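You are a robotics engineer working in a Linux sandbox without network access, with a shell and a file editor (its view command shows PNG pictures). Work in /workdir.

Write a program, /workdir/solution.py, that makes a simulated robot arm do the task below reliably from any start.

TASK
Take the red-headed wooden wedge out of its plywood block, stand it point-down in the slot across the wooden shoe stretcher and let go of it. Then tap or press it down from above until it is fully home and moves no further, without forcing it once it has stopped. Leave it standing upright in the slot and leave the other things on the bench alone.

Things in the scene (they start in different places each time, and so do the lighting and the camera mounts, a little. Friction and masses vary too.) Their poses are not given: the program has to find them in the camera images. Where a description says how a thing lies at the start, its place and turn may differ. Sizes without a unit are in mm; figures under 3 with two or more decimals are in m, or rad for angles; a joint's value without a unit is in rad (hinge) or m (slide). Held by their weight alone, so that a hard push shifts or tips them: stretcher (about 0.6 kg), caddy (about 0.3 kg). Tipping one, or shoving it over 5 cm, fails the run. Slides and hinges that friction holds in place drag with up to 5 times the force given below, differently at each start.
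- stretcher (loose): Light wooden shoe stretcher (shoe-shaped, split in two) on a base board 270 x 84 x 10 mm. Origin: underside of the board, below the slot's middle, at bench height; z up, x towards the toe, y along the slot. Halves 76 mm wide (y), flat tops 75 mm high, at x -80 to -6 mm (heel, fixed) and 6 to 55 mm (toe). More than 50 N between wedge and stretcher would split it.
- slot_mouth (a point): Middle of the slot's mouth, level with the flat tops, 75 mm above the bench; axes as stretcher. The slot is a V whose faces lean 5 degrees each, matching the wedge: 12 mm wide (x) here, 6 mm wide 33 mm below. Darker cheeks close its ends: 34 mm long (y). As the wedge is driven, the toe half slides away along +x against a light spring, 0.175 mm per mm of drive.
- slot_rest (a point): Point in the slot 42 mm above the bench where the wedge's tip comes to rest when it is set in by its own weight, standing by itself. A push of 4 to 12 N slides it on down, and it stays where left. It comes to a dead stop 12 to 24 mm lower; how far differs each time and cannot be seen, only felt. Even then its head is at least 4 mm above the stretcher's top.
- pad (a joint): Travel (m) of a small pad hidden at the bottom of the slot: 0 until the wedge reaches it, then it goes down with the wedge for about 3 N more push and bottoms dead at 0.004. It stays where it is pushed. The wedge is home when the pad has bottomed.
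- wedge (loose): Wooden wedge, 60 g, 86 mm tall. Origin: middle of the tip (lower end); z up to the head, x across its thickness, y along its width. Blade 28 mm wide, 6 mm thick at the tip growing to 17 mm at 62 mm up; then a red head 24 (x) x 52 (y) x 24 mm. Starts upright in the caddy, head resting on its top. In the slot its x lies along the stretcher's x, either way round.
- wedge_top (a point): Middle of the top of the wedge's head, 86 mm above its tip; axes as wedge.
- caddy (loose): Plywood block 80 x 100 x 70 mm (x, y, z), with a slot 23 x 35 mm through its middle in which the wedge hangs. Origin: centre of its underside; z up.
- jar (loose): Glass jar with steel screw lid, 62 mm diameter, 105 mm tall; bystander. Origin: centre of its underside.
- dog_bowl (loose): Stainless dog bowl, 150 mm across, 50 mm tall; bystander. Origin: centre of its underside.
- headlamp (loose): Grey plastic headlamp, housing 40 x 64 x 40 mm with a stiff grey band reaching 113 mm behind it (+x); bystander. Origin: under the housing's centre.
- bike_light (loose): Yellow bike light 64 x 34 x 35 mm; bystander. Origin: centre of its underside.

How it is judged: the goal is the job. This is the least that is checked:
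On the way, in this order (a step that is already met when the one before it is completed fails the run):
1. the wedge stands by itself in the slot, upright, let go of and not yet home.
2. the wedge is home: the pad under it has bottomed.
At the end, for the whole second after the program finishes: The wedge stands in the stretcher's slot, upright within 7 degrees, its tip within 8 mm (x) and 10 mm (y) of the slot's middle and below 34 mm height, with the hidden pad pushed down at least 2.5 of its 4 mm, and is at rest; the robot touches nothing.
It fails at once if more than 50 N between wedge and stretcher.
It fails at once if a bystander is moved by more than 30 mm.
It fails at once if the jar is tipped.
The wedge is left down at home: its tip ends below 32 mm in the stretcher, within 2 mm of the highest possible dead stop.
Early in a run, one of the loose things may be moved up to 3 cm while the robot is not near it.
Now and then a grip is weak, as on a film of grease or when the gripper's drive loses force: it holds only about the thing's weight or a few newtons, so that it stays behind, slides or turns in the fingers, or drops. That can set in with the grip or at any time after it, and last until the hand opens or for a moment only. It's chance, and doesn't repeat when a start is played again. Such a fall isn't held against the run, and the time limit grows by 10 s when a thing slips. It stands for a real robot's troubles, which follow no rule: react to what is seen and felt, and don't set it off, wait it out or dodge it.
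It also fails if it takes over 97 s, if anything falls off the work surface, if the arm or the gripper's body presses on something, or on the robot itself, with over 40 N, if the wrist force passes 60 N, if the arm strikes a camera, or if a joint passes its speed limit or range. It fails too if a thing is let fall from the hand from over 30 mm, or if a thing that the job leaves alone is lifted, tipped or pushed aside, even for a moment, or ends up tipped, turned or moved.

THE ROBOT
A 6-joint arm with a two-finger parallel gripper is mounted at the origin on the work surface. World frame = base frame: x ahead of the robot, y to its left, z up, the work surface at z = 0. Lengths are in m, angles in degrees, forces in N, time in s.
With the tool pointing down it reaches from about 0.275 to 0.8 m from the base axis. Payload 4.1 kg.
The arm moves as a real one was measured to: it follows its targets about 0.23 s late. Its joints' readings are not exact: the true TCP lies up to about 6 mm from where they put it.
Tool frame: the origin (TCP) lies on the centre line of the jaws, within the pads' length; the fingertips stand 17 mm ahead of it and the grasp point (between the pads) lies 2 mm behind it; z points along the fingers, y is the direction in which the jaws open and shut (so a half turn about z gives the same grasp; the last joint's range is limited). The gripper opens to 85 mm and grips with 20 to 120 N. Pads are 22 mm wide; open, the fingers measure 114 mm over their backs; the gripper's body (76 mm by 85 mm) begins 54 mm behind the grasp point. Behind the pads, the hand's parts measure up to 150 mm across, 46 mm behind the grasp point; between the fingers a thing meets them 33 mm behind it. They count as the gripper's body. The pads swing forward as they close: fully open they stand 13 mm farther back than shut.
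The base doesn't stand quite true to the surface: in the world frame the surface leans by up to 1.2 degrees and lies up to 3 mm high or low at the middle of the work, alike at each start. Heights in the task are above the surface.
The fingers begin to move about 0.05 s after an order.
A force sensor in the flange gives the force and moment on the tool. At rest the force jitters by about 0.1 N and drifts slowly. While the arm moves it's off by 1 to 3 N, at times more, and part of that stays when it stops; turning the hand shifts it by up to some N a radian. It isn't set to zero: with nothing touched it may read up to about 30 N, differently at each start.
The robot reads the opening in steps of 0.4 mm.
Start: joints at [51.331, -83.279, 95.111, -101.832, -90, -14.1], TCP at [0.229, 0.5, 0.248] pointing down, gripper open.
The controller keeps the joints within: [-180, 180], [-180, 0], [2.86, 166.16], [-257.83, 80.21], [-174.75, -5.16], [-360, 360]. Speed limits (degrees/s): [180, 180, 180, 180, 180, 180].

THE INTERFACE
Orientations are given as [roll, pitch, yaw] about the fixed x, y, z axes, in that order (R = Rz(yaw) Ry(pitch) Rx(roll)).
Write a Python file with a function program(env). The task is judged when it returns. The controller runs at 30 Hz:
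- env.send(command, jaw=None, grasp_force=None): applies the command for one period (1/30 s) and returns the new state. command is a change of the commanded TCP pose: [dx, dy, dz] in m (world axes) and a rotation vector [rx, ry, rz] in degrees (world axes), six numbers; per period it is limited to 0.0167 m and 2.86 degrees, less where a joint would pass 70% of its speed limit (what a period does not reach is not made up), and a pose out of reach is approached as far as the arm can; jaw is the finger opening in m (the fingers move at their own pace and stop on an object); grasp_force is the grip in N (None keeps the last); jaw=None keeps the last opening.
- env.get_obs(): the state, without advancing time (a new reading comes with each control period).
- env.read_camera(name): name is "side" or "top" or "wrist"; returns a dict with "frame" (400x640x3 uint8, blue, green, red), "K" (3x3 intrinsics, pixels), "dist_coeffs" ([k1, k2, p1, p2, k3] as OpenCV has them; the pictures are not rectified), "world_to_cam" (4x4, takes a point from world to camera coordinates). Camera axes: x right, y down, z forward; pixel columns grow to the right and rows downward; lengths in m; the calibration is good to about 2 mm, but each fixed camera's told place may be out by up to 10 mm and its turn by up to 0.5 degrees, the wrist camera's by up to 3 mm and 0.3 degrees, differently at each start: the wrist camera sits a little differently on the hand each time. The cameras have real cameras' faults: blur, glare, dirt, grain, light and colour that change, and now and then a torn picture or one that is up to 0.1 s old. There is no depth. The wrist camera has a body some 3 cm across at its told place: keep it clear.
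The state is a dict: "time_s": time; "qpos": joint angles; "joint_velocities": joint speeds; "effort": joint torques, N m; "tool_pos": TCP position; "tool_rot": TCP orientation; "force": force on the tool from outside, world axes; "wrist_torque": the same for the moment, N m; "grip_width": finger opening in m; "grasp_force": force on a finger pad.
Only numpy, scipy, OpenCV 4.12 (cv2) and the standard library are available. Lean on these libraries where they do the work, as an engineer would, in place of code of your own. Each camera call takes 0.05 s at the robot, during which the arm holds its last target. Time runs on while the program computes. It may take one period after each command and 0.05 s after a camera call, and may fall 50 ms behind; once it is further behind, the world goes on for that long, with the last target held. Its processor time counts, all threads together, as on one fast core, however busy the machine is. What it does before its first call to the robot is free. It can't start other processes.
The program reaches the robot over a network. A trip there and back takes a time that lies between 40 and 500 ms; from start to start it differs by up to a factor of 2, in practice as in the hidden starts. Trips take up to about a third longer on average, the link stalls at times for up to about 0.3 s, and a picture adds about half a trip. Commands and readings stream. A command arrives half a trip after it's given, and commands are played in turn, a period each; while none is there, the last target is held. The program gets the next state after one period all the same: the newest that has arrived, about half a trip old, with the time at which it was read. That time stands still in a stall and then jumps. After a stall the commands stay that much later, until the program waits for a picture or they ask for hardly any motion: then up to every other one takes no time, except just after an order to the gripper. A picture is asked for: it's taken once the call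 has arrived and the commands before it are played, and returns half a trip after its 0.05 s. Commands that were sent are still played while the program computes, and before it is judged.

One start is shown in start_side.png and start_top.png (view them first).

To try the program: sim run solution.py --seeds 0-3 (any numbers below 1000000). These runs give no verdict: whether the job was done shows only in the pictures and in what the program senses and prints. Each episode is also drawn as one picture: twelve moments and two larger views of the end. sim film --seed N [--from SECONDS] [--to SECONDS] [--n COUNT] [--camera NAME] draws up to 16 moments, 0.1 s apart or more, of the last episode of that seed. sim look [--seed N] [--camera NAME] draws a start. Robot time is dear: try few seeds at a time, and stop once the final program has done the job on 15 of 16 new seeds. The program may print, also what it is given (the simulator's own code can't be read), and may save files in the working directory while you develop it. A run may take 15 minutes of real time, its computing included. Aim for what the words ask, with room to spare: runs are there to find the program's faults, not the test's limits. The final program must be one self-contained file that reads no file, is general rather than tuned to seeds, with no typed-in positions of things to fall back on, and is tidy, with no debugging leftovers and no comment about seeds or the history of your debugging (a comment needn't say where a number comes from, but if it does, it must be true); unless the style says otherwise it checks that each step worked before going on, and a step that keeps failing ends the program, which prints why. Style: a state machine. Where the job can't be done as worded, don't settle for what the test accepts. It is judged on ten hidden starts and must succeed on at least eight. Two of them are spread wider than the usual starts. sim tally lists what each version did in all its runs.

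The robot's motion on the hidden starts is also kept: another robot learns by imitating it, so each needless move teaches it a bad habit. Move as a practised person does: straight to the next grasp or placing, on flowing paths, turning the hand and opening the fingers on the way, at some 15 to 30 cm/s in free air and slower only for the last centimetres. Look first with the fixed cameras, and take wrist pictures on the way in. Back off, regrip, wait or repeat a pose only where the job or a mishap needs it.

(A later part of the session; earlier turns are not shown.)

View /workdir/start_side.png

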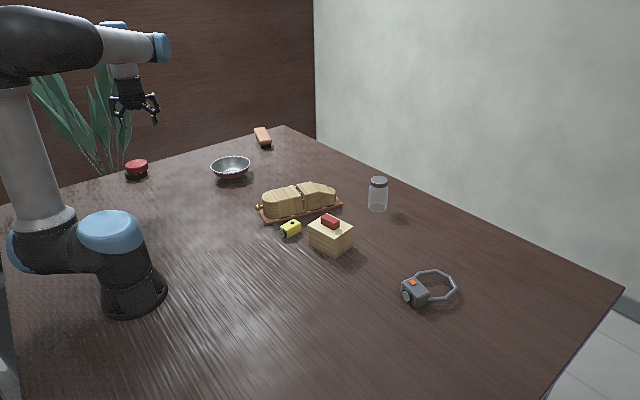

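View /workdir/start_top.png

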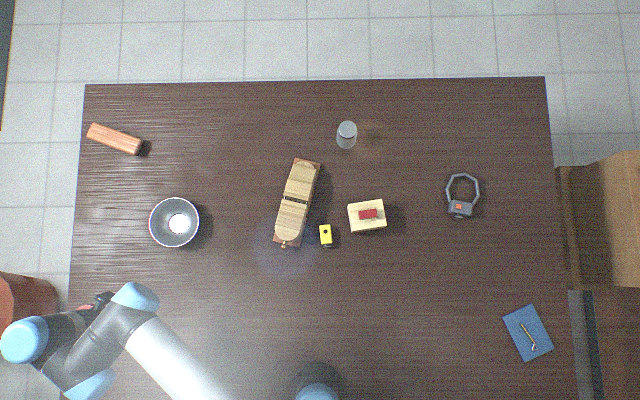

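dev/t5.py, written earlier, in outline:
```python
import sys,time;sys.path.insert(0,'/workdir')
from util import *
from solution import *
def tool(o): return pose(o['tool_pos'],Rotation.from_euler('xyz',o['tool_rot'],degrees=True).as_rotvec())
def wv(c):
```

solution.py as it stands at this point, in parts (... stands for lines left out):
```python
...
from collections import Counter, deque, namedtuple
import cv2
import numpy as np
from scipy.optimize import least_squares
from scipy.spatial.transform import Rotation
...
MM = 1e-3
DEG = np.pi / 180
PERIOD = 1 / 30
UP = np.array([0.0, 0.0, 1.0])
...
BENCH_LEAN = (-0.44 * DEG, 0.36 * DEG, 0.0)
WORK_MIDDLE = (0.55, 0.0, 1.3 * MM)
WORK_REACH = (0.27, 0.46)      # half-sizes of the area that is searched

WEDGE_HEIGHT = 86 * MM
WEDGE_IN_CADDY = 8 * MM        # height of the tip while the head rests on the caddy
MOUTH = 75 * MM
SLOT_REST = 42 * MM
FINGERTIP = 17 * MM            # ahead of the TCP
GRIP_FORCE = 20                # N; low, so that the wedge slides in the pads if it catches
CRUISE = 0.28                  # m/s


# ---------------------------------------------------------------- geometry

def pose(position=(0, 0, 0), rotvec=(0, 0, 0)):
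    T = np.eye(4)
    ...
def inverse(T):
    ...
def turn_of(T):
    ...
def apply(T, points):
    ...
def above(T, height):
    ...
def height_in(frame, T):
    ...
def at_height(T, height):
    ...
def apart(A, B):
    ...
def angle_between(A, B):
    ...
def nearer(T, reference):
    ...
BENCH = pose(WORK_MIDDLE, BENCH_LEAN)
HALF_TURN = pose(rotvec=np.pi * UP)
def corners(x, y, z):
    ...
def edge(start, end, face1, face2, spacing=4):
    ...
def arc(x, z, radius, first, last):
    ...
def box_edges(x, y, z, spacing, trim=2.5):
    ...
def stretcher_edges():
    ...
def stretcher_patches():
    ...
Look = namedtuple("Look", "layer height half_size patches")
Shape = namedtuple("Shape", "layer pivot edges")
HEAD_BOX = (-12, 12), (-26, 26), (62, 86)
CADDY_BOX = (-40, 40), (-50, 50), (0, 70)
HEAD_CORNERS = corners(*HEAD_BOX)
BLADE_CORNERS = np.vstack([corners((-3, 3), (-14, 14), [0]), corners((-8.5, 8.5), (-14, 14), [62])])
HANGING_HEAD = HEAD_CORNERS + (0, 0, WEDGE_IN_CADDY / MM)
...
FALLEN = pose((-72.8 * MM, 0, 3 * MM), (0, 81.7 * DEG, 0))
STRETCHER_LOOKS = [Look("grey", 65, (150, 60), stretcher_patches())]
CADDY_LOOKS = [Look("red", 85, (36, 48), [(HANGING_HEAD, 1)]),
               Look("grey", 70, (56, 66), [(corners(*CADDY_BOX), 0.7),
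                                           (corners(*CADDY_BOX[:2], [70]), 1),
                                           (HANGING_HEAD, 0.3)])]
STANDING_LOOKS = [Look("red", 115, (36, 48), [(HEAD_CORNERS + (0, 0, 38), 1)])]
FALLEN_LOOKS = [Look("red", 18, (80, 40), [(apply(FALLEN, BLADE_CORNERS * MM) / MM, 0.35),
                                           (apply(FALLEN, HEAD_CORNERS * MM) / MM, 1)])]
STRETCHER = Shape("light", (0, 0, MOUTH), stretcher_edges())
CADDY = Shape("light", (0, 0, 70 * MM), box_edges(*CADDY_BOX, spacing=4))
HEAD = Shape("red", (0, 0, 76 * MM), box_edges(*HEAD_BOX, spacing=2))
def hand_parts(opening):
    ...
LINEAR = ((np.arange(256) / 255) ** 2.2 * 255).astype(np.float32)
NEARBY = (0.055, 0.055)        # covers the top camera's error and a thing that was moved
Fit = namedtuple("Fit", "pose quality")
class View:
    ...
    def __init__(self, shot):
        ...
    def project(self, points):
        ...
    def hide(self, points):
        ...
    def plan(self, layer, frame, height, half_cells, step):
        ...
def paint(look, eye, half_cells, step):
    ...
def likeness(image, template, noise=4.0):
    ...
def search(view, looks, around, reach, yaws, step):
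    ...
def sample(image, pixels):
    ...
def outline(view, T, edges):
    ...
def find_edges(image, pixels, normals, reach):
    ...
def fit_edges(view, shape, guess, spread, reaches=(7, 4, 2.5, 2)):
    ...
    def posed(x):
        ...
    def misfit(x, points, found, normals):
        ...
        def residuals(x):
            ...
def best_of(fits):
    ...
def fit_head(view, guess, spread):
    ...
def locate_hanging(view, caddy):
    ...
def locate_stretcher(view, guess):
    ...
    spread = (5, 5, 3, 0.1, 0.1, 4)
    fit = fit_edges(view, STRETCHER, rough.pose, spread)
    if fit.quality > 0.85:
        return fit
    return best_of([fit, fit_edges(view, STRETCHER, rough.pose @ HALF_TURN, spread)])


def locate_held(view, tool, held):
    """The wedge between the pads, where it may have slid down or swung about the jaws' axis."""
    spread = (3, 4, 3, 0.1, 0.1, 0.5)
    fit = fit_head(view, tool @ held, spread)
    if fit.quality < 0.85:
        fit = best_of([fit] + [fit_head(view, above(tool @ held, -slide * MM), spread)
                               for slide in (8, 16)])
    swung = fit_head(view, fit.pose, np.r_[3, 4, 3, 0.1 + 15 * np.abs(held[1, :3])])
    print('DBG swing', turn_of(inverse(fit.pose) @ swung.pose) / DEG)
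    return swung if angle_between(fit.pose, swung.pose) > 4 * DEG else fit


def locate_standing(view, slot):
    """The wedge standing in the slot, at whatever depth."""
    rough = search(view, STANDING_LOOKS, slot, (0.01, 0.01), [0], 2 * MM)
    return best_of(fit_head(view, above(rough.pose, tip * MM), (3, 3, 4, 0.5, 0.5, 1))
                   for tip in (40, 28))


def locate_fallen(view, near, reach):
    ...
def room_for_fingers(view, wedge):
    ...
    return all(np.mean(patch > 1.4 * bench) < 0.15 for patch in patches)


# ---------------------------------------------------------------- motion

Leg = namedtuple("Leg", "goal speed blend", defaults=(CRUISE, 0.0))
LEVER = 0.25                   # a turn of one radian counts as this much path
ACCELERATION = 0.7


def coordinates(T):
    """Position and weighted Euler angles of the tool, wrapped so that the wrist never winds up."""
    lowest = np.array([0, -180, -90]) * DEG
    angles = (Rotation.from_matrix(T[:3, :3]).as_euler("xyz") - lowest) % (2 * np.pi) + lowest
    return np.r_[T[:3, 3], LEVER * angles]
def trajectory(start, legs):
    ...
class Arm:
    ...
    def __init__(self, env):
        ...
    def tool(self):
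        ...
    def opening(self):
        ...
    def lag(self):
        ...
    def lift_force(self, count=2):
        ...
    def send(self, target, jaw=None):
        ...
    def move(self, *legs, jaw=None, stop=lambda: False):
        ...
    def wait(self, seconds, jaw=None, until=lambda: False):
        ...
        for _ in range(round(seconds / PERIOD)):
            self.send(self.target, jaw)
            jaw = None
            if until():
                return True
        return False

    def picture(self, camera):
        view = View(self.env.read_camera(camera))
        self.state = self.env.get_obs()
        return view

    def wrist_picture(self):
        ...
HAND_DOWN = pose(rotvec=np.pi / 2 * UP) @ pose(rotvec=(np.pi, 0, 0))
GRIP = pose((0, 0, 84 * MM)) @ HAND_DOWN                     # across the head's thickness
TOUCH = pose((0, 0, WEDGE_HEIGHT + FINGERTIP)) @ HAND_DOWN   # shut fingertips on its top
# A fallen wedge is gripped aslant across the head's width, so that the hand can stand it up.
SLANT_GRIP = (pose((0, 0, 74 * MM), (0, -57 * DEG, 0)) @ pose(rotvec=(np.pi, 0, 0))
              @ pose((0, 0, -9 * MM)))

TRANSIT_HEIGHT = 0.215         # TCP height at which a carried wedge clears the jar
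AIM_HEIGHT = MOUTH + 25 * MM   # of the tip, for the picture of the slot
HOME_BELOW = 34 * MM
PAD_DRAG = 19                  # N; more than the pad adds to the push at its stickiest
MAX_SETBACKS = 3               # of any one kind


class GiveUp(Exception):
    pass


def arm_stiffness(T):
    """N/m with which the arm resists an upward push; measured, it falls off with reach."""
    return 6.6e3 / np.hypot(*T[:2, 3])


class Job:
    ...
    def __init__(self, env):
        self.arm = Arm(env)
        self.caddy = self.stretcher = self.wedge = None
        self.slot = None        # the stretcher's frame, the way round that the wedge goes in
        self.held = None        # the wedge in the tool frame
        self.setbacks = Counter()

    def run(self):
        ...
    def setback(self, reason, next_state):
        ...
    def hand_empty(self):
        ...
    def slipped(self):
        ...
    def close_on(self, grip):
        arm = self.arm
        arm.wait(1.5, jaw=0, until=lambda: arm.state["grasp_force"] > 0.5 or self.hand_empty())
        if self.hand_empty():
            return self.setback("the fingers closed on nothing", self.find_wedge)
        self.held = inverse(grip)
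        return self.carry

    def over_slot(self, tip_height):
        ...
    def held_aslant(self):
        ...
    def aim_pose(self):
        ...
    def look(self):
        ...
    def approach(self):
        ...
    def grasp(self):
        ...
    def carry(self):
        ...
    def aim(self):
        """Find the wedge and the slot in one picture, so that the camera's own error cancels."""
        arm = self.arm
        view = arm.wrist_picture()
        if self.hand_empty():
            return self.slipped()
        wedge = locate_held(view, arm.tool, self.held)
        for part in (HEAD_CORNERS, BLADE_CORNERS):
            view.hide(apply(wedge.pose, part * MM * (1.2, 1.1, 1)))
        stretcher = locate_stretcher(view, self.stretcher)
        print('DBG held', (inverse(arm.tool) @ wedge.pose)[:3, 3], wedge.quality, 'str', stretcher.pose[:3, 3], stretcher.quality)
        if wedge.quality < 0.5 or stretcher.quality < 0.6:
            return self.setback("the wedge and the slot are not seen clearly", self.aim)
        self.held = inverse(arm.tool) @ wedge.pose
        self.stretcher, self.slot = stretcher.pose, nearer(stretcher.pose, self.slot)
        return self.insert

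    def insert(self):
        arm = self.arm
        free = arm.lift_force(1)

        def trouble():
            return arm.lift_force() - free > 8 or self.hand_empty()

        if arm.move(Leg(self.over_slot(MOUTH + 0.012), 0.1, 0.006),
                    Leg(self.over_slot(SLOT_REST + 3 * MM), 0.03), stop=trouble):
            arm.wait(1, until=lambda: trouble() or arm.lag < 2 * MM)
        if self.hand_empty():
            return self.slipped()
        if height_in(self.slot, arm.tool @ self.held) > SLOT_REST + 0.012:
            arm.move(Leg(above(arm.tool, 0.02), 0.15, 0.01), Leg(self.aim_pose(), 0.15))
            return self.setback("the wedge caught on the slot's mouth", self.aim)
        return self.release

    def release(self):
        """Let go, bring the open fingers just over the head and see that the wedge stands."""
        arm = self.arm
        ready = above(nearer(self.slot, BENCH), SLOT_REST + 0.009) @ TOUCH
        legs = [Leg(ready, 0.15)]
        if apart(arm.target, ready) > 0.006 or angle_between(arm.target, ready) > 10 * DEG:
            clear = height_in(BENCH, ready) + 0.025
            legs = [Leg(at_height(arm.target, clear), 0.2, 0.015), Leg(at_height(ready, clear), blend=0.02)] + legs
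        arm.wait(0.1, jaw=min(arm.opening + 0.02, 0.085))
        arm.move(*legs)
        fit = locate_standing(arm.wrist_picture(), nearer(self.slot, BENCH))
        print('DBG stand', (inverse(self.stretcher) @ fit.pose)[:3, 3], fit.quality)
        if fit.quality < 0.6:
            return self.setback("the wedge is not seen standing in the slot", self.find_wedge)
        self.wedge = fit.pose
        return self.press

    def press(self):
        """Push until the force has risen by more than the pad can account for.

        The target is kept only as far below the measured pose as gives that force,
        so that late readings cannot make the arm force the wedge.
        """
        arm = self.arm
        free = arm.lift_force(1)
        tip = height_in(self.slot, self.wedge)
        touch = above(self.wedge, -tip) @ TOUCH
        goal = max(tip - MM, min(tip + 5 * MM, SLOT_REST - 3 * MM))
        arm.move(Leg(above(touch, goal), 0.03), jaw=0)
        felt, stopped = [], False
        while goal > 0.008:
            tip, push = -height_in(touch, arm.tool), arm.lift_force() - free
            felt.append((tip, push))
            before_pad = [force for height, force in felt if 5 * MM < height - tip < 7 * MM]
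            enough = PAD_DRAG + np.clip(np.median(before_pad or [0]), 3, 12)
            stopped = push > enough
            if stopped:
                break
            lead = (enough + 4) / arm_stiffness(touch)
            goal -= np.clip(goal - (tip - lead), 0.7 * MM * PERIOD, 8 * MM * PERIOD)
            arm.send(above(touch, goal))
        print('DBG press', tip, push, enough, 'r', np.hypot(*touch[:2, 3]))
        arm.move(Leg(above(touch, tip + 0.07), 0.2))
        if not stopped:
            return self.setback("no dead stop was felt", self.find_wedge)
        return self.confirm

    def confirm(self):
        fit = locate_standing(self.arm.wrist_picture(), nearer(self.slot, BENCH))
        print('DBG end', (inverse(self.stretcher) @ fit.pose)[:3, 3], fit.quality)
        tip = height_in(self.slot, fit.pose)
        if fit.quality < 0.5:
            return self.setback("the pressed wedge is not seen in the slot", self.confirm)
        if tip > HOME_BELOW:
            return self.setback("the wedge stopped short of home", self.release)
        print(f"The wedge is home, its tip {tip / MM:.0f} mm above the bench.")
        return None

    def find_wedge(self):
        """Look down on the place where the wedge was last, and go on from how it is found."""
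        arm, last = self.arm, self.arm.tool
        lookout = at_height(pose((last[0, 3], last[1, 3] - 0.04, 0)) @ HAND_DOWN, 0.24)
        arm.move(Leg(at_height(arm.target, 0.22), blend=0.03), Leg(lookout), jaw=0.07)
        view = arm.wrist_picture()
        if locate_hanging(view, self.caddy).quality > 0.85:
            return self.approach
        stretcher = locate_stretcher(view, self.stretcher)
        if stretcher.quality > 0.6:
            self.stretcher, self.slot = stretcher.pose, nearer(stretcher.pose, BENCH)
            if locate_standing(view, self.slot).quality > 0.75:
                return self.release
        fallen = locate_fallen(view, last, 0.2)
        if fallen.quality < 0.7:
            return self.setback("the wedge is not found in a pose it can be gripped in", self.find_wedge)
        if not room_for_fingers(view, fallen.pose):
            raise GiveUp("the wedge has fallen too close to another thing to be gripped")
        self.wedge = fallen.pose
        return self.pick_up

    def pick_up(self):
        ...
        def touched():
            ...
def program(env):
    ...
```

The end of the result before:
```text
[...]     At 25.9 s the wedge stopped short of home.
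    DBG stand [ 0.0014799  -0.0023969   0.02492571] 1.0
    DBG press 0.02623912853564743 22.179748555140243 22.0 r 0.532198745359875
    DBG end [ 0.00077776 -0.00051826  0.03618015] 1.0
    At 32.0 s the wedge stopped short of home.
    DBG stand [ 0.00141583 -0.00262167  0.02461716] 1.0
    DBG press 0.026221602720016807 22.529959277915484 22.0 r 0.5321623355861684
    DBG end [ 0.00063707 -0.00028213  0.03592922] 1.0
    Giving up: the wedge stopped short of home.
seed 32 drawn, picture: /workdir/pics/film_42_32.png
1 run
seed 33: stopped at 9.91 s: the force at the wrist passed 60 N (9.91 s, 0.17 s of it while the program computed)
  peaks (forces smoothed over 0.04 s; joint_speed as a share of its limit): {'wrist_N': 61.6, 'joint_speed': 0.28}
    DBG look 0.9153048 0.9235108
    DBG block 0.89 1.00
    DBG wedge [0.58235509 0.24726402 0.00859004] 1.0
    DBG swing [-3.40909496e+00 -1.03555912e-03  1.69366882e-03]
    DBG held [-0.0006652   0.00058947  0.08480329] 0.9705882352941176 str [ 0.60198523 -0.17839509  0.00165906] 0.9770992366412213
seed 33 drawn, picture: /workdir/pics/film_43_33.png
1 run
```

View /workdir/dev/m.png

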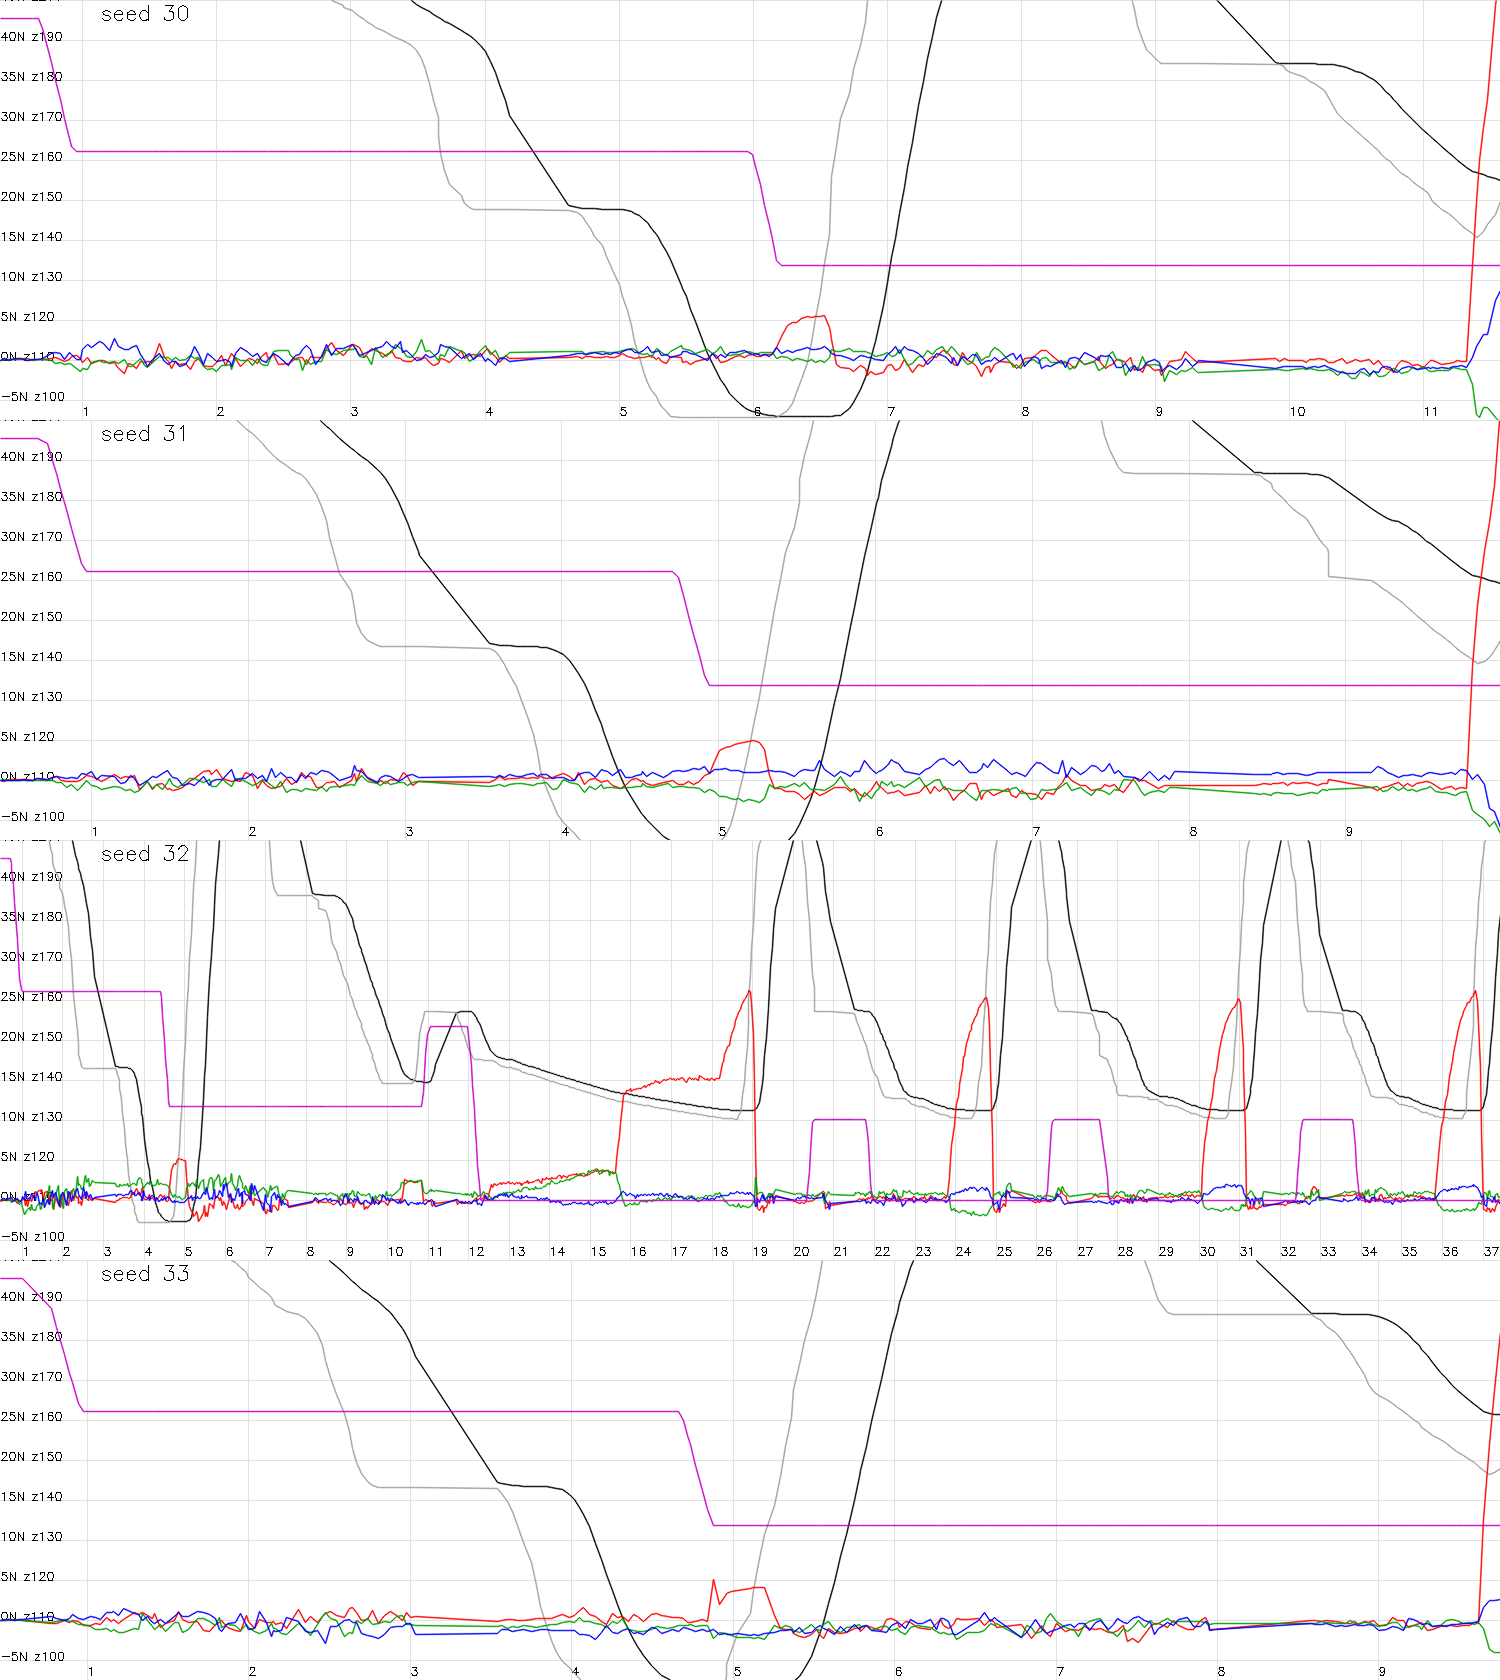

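```bash
cd /workdir/dev; cat > t7.py <<'E'
from t5 import *
ims=[]
for s in [2,3,4,5,6,7,9,11,30,31,32,33]:
    log,p=load(f'r{s}');c=p[2];v=wv(c);T=tool(c['obs'])
    h=locate_held(v,T,inverse(GRIP))
    a=draw(c,v,[(h.pose,HEAD)],(318,185,370,300),3)
    z=lambda L,g:cv2.cvtColor(cv2.resize(np.clip(L[185:300,318:370]*g+100,0,255).astype('u1'),None,fx=3,fy=3,interpolation=cv2.INTER_CUBIC),cv2.COLOR_GRAY2BGR)
    b,g,r=cv2.split(cv2.GaussianBlur(cv2.LUT(c['frame'],LINEAR),(0,0),.8))
    ims.append(np.hstack([a,z(v.layers['red'],3),z(np.log((r+1)/(g+1))-.3,250)]))
cv2.imwrite('m.png',grid(ims,4))
E
python3 t7.py >/dev/null; wc -l looks.txt
```

View /workdir/dev/m.png

```text
40 looks.txt
```

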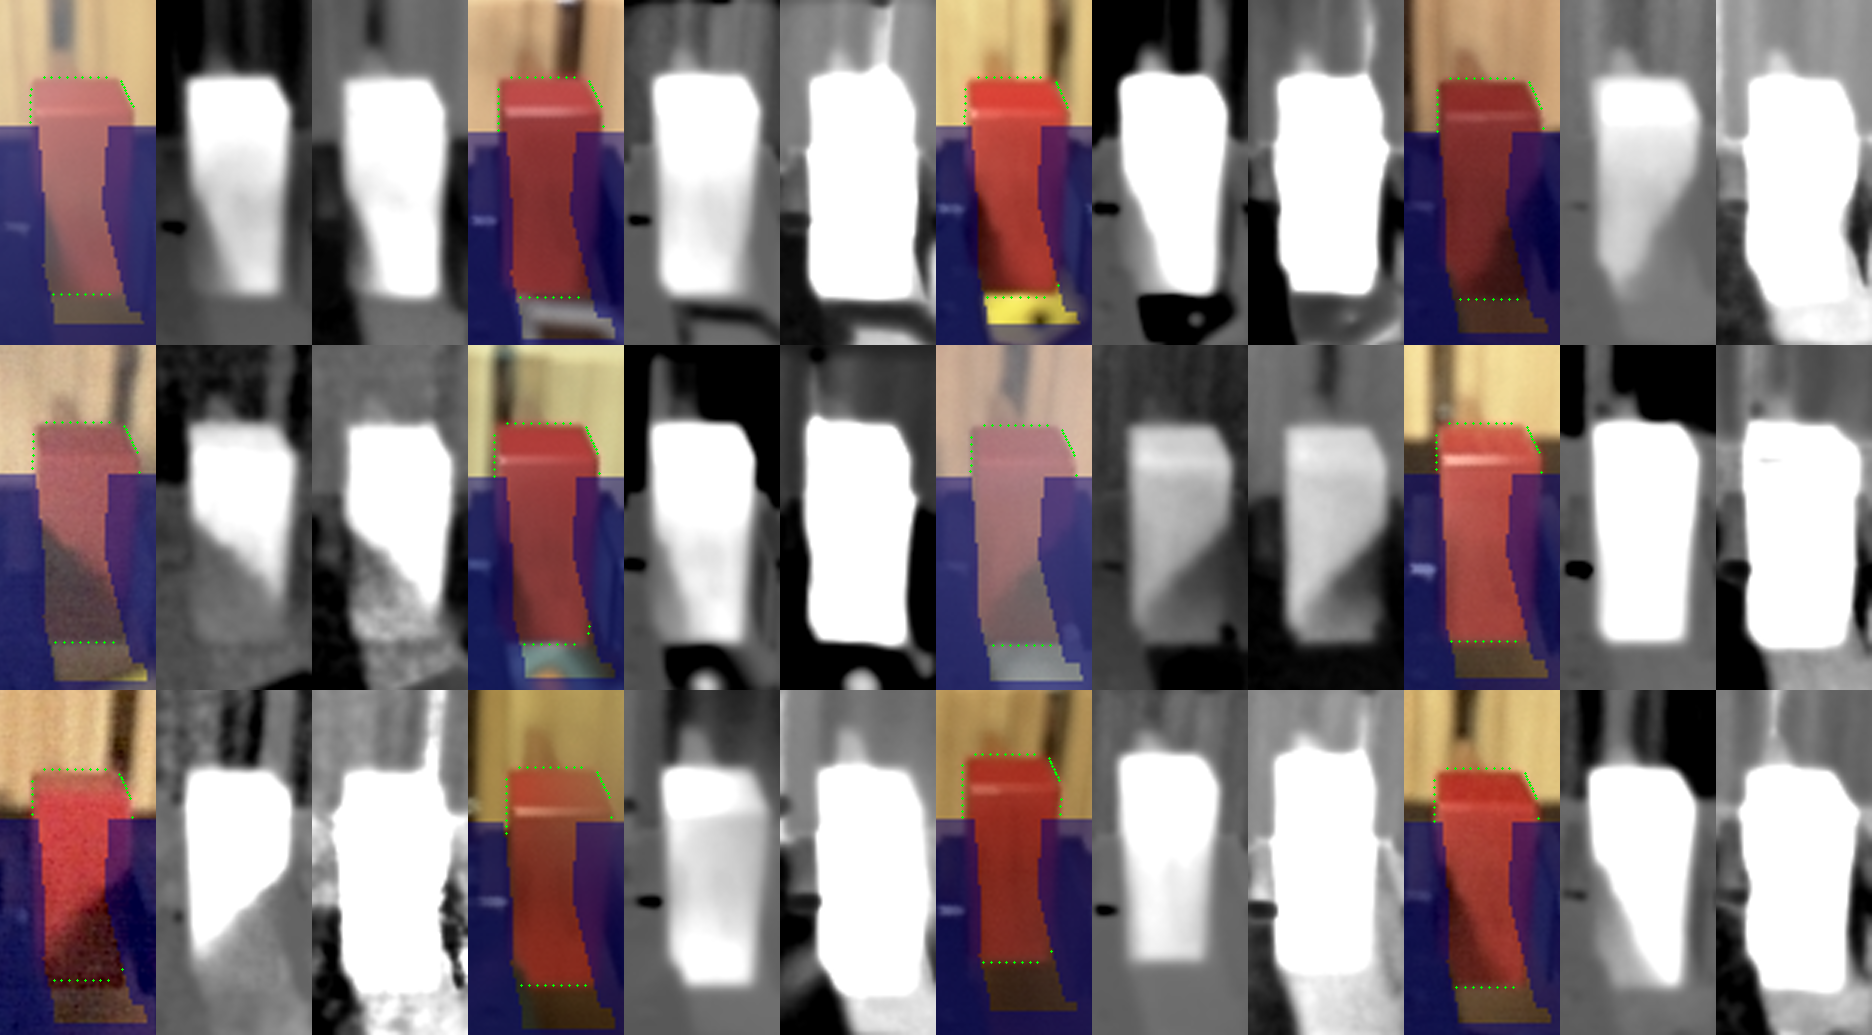

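```bash
cd /workdir; python3 - <<'E'
s=open('solution.py').read()
def rep(a,b,n=1):
    global s
    assert a in s,a
    s=s.replace(a,b,n)
def between(a,b,new):
    global s
    i=s.index(a);j=s.index(b,i) if b else len(s)
    s=s[:i]+new+s[j:]
between('def locate_held','def locate_standing','''def locate_held(view, expected):
    """The wedge between the pads, in which it may have slid down."""
    spread = (3, 4, 3, 0.1, 0.1, 0.5)
    fit = fit_head(view, expected, spread)
    if fit.quality < 0.8:
        fit = best_of([fit] + [fit_head(view, above(expected, -slide * MM), spread)
                               for slide in (8, 16)])
    if abs(height_in(expected, fit.pose)) > 3 * MM:
        fit = fit_head(view, fit.pose, spread)
    return fit


def swing_by_tip(view, wedge, tool):
    """The held wedge swung about the jaws' axis so that its tip lies where the blade is seen to end.

    A tip that is not seen has swung away from the camera, behind the head.
    """
    pivot, axis = pose(HEAD.pivot), (inverse(wedge) @ tool)[:3, 1]
    corner = min(np.array([(0, 14, 0), (0, -14, 0), (3, 0, 0), (-3, 0, 0)]) * MM,
                 key=lambda point: np.linalg.norm(apply(wedge, point) - view.eye))

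    def swung(degrees):
        return wedge @ pivot @ pose(rotvec=axis * degrees * DEG) @ inverse(pivot)

    def tip_step(T):
        tip, blade = view.project(apply(T, [corner, corner + 0.02 * UP]))
        ends = tip + np.array([[[-1.5], [1.5]]]) * (tip - blade) / np.linalg.norm(tip - blade)
        red, light = (sample(view.layers[layer], ends)[0] for layer in ("red", "light"))
        return sample(view.clear, ends).min() * (red[0] - red[1]) / (light.mean() + 1)

    options = [swung(degrees) for degrees in np.arange(-20, 20.1, 0.5)]
    best = max(options, key=tip_step)
    print('DBG tip %.2f %.1f' % (tip_step(best), turn_of(inverse(wedge) @ best) @ axis / DEG))
    return best if tip_step(best) > 0.05 else swung(-6)


''')
rep('''        wedge = locate_held(view, arm.tool, self.held)
        for part in (HEAD_CORNERS, BLADE_CORNERS):
            view.hide(apply(wedge.pose, part * MM * (1.2, 1.1, 1)))
''','''        wedge = locate_held(view, arm.tool @ self.held)
        view.hide(apply(wedge.pose, HEAD_CORNERS * MM * (1.2, 1.1, 1)))
        if self.caught:
            wedge = wedge._replace(pose=swing_by_tip(view, wedge.pose, arm.tool))
        view.hide(apply(wedge.pose, BLADE_CORNERS * MM * (1.5, 1.1, 1)))
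''')
rep("        self.setbacks = Counter()","        self.caught = False     # whether it has missed the slot in this grip\n        self.setbacks = Counter()")
rep("self.held = inverse(grip)","self.held, self.caught = inverse(grip), False")
between('    def insert(self):','    def release','''    def insert(self):
        """Feel the tip past the slot's mouth and its cheeks, then lower it to where it rests."""
        arm = self.arm
        free = arm.lift_force(1)

        def tip():
            return height_in(self.slot, arm.tool @ self.held)

        def trouble():
            return arm.lift_force() - free > 8 or self.hand_empty()

        arm.move(Leg(self.over_slot(MOUTH + 0.012), 0.1, 0.006), Leg(self.over_slot(MOUTH + MM), 0.04))
        while tip() > MOUTH - 6 * MM and not trouble():
            arm.feel_down(28)
        if not trouble() and arm.move(Leg(self.over_slot(SLOT_REST + 3.5 * MM), 0.03), stop=trouble):
            arm.wait(1, until=lambda: trouble() or arm.lag < 2 * MM)
        if self.hand_empty():
            return self.slipped()
        if tip() > SLOT_REST + 0.012:
            self.caught = True
            arm.move(Leg(above(arm.tool, 0.02), 0.15, 0.01), Leg(self.aim_pose(), 0.15))
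            return self.setback("the wedge caught on the slot's mouth", self.aim)
        return self.release

''')
between('    def press(self):','    def find_wedge','''    def press(self):
        """Push with shut fingers until the force rises by more than the pad can account for."""
        arm = self.arm
        free = arm.lift_force(1)
        tip = height_in(self.slot, self.wedge)
        floor = above(self.wedge, -tip) @ TOUCH     # the tool's pose for a tip height of zero
        # Go quickly up to the head, but stop short of one that may be near its dead stop already.
        arm.move(Leg(above(floor, np.clip(SLOT_REST - 4 * MM, tip - MM, tip + 5 * MM)), 0.03), jaw=0)
        felt, push, enough = [], 0, PAD_DRAG
        while push < enough and tip > 10 * MM:
            arm.feel_down(enough + 5)
            tip, push = -height_in(floor, arm.tool), arm.lift_force() - free
            felt.append((tip, push))
            before_pad = [force for height, force in felt if 5 * MM < height - tip < 7 * MM]
            enough = PAD_DRAG + np.clip(np.median(before_pad or [0]), 3, 12)
        print('DBG press', tip, push, enough, 'r', np.hypot(*floor[:2, 3]))
        arm.move(Leg(above(floor, tip + 0.07), 0.2))
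        if push < enough or tip > HOME_BELOW:
            return self.setback("no dead stop was felt at the depth of home", self.release)
        print(f"The wedge stopped dead under {push:.0f} N, its tip {tip / MM:.0f} mm above the bench.")
        return self.confirm

    def confirm(self):
        fit = locate_standing(self.arm.wrist_picture(), nearer(self.slot, BENCH))
        print('DBG end', (inverse(self.stretcher) @ fit.pose)[:3, 3], fit.quality)
        if fit.quality < 0.5:
            return self.setback("the pressed wedge is not seen in the slot", self.confirm)
        print("It stands in the slot: done.")
        return None

''')
between('def arm_stiffness','class Job','')
rep("HOME_BELOW = 34 * MM","HOME_BELOW = 36 * MM           # the highest dead stop, plus the wrist camera's error")
rep("MAX_SETBACKS = 3 ","MAX_SETBACKS = 4 ")
rep("GRIP_FORCE = 20                # N; low, so that the wedge slides in the pads if it catches","GRIP_FORCE = 20                # N")
rep('''    def picture(self''','''    def feel_down(self, force):
        """One period of a slow descent that presses with little more than `force` if it is blocked.

        The target leads the measured pose only as far as the arm yields under that force,
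        which holds however late the readings come.
        """
        lead = force * np.hypot(*self.target[:2, 3]) / STIFFNESS
        room = lead - (self.tool[2, 3] - self.target[2, 3])
        blocked_or_late = room < CREEP * PERIOD and self.lag > lead + MM
        self.send(above(self.target, 0 if blocked_or_late else -np.clip(room, CREEP * PERIOD, 0.01 * PERIOD)))

    def picture(self''')
rep('''        room = lead - (self.tool[2, 3] - self.target[2, 3])
        blocked_or_late = room < CREEP * PERIOD and self.lag > lead + MM
        self.send(above(self.target, 0 if blocked_or_late else -np.clip(room, CREEP * PERIOD, 0.01 * PERIOD)))
''','''        room = lead - (self.tool[2, 3] - self.target[2, 3])
        self.send(above(self.target, -np.clip(room, 0.7 * MM * PERIOD, 10 * MM * PERIOD)))
''')
rep("ACCELERATION = 0.7\n","ACCELERATION = 0.7             # m/s^2\nSTIFFNESS = 6.6e3              # the arm's measured vertical stiffness (N/m) times its reach (m)\n")
open('solution.py','w').write(s)
E
cd dev; cat > t8.py <<'E'
from t5 import *
for s in list(range(2,13))+[30,31,32,33]:
    log,p=load(f'r{s}');c=p[2];v=wv(c);T=tool(c['obs'])
    h=locate_held(v,T@inverse(GRIP));print(s,(inverse(T)@h.pose)[:3,3]*1e3,round(h.quality,2),end=' ')
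    v.hide(apply(h.pose, HEAD_CORNERS * MM * (1.2, 1.1, 1)));b=swing_by_tip(v,h.pose,T)
    if s>=30: print('   tip in tool',(inverse(T)@b)[:3,3]*1e3)
E
python3 t8.py; cat > t9.py <<'E'
from t5 import *
import re
g=load('g3')['top'];ims=[]
for l in open('looks.txt'):
    f=l.split()[-1];c=dict(g,frame=cv2.imread(f));v=View(c)
    a=search(v,STRETCHER_LOOKS,BENCH,WORK_REACH,range(-90,90,6),.005);b=search(v,CADDY_LOOKS,BENCH,WORK_REACH,range(-90,90,10),.005)
    im=c['frame'].copy()
    for T,sh in ((a.pose,STRETCHER),(b.pose,CADDY)):
        for q in outline(v,T,sh.edges)[1]: cv2.circle(im,(int(q[0]),int(q[1])),1,(255,0,0),-1)
    im=im[90:310,130:510].copy();cv2.putText(im,'%d %.2f %.2f'%(100+len(ims),a.quality,b.quality),(5,15),0,.55,(0,200,0),2);ims.append(im)
cv2.imwrite('m.png',grid(ims,5))
E
python3 t9.py
```

View /workdir/dev/m.png

```text
2 [-1.855  1.    85.663] 0.94 DBG tip 0.08 -2.0
3 [-0.169  0.679 84.818] 0.97 DBG tip 0.26 17.5
4 [-1.258  0.801 84.351] 0.97 DBG tip 0.21 -1.5
5 [ 0.062  1.592 83.112] 0.82 DBG tip 0.16 0.0
6 [-0.782  1.534 84.927] 0.94 DBG tip 0.14 -0.5
7 [ 0.115 -0.721 82.898] 1.0 DBG tip 0.34 13.0
8 [-1.164 -0.346 83.506] 0.97 DBG tip 0.12 20.0
9 [-1.154  2.167 84.712] 1.0 DBG tip 0.04 -0.5
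10 [-1.727 -1.627 85.199] 0.89 DBG tip 0.34 -0.5
11 [-1.455  1.691 85.638] 0.97 DBG tip 0.17 0.0
12 [-0.161  0.933 82.812] 0.85 DBG tip 0.18 -0.0
30 [-3.973  1.304 90.686] 0.76 DBG tip 0.02 13.5
   tip in tool [-11.917   1.304  90.269]
31 [-0.88   3.038 86.301] 0.95 DBG tip 0.21 4.0
   tip in tool [ 4.422  3.038 86.116]
32 [ 0.242 -0.04  92.633] 1.0 DBG tip 0.24 -1.0
   tip in tool [-1.085 -0.04  92.621]
33 [-0.665  0.589 84.803] 0.97 DBG tip 0.11 -2.0
   tip in tool [-3.318  0.589 84.757]
```

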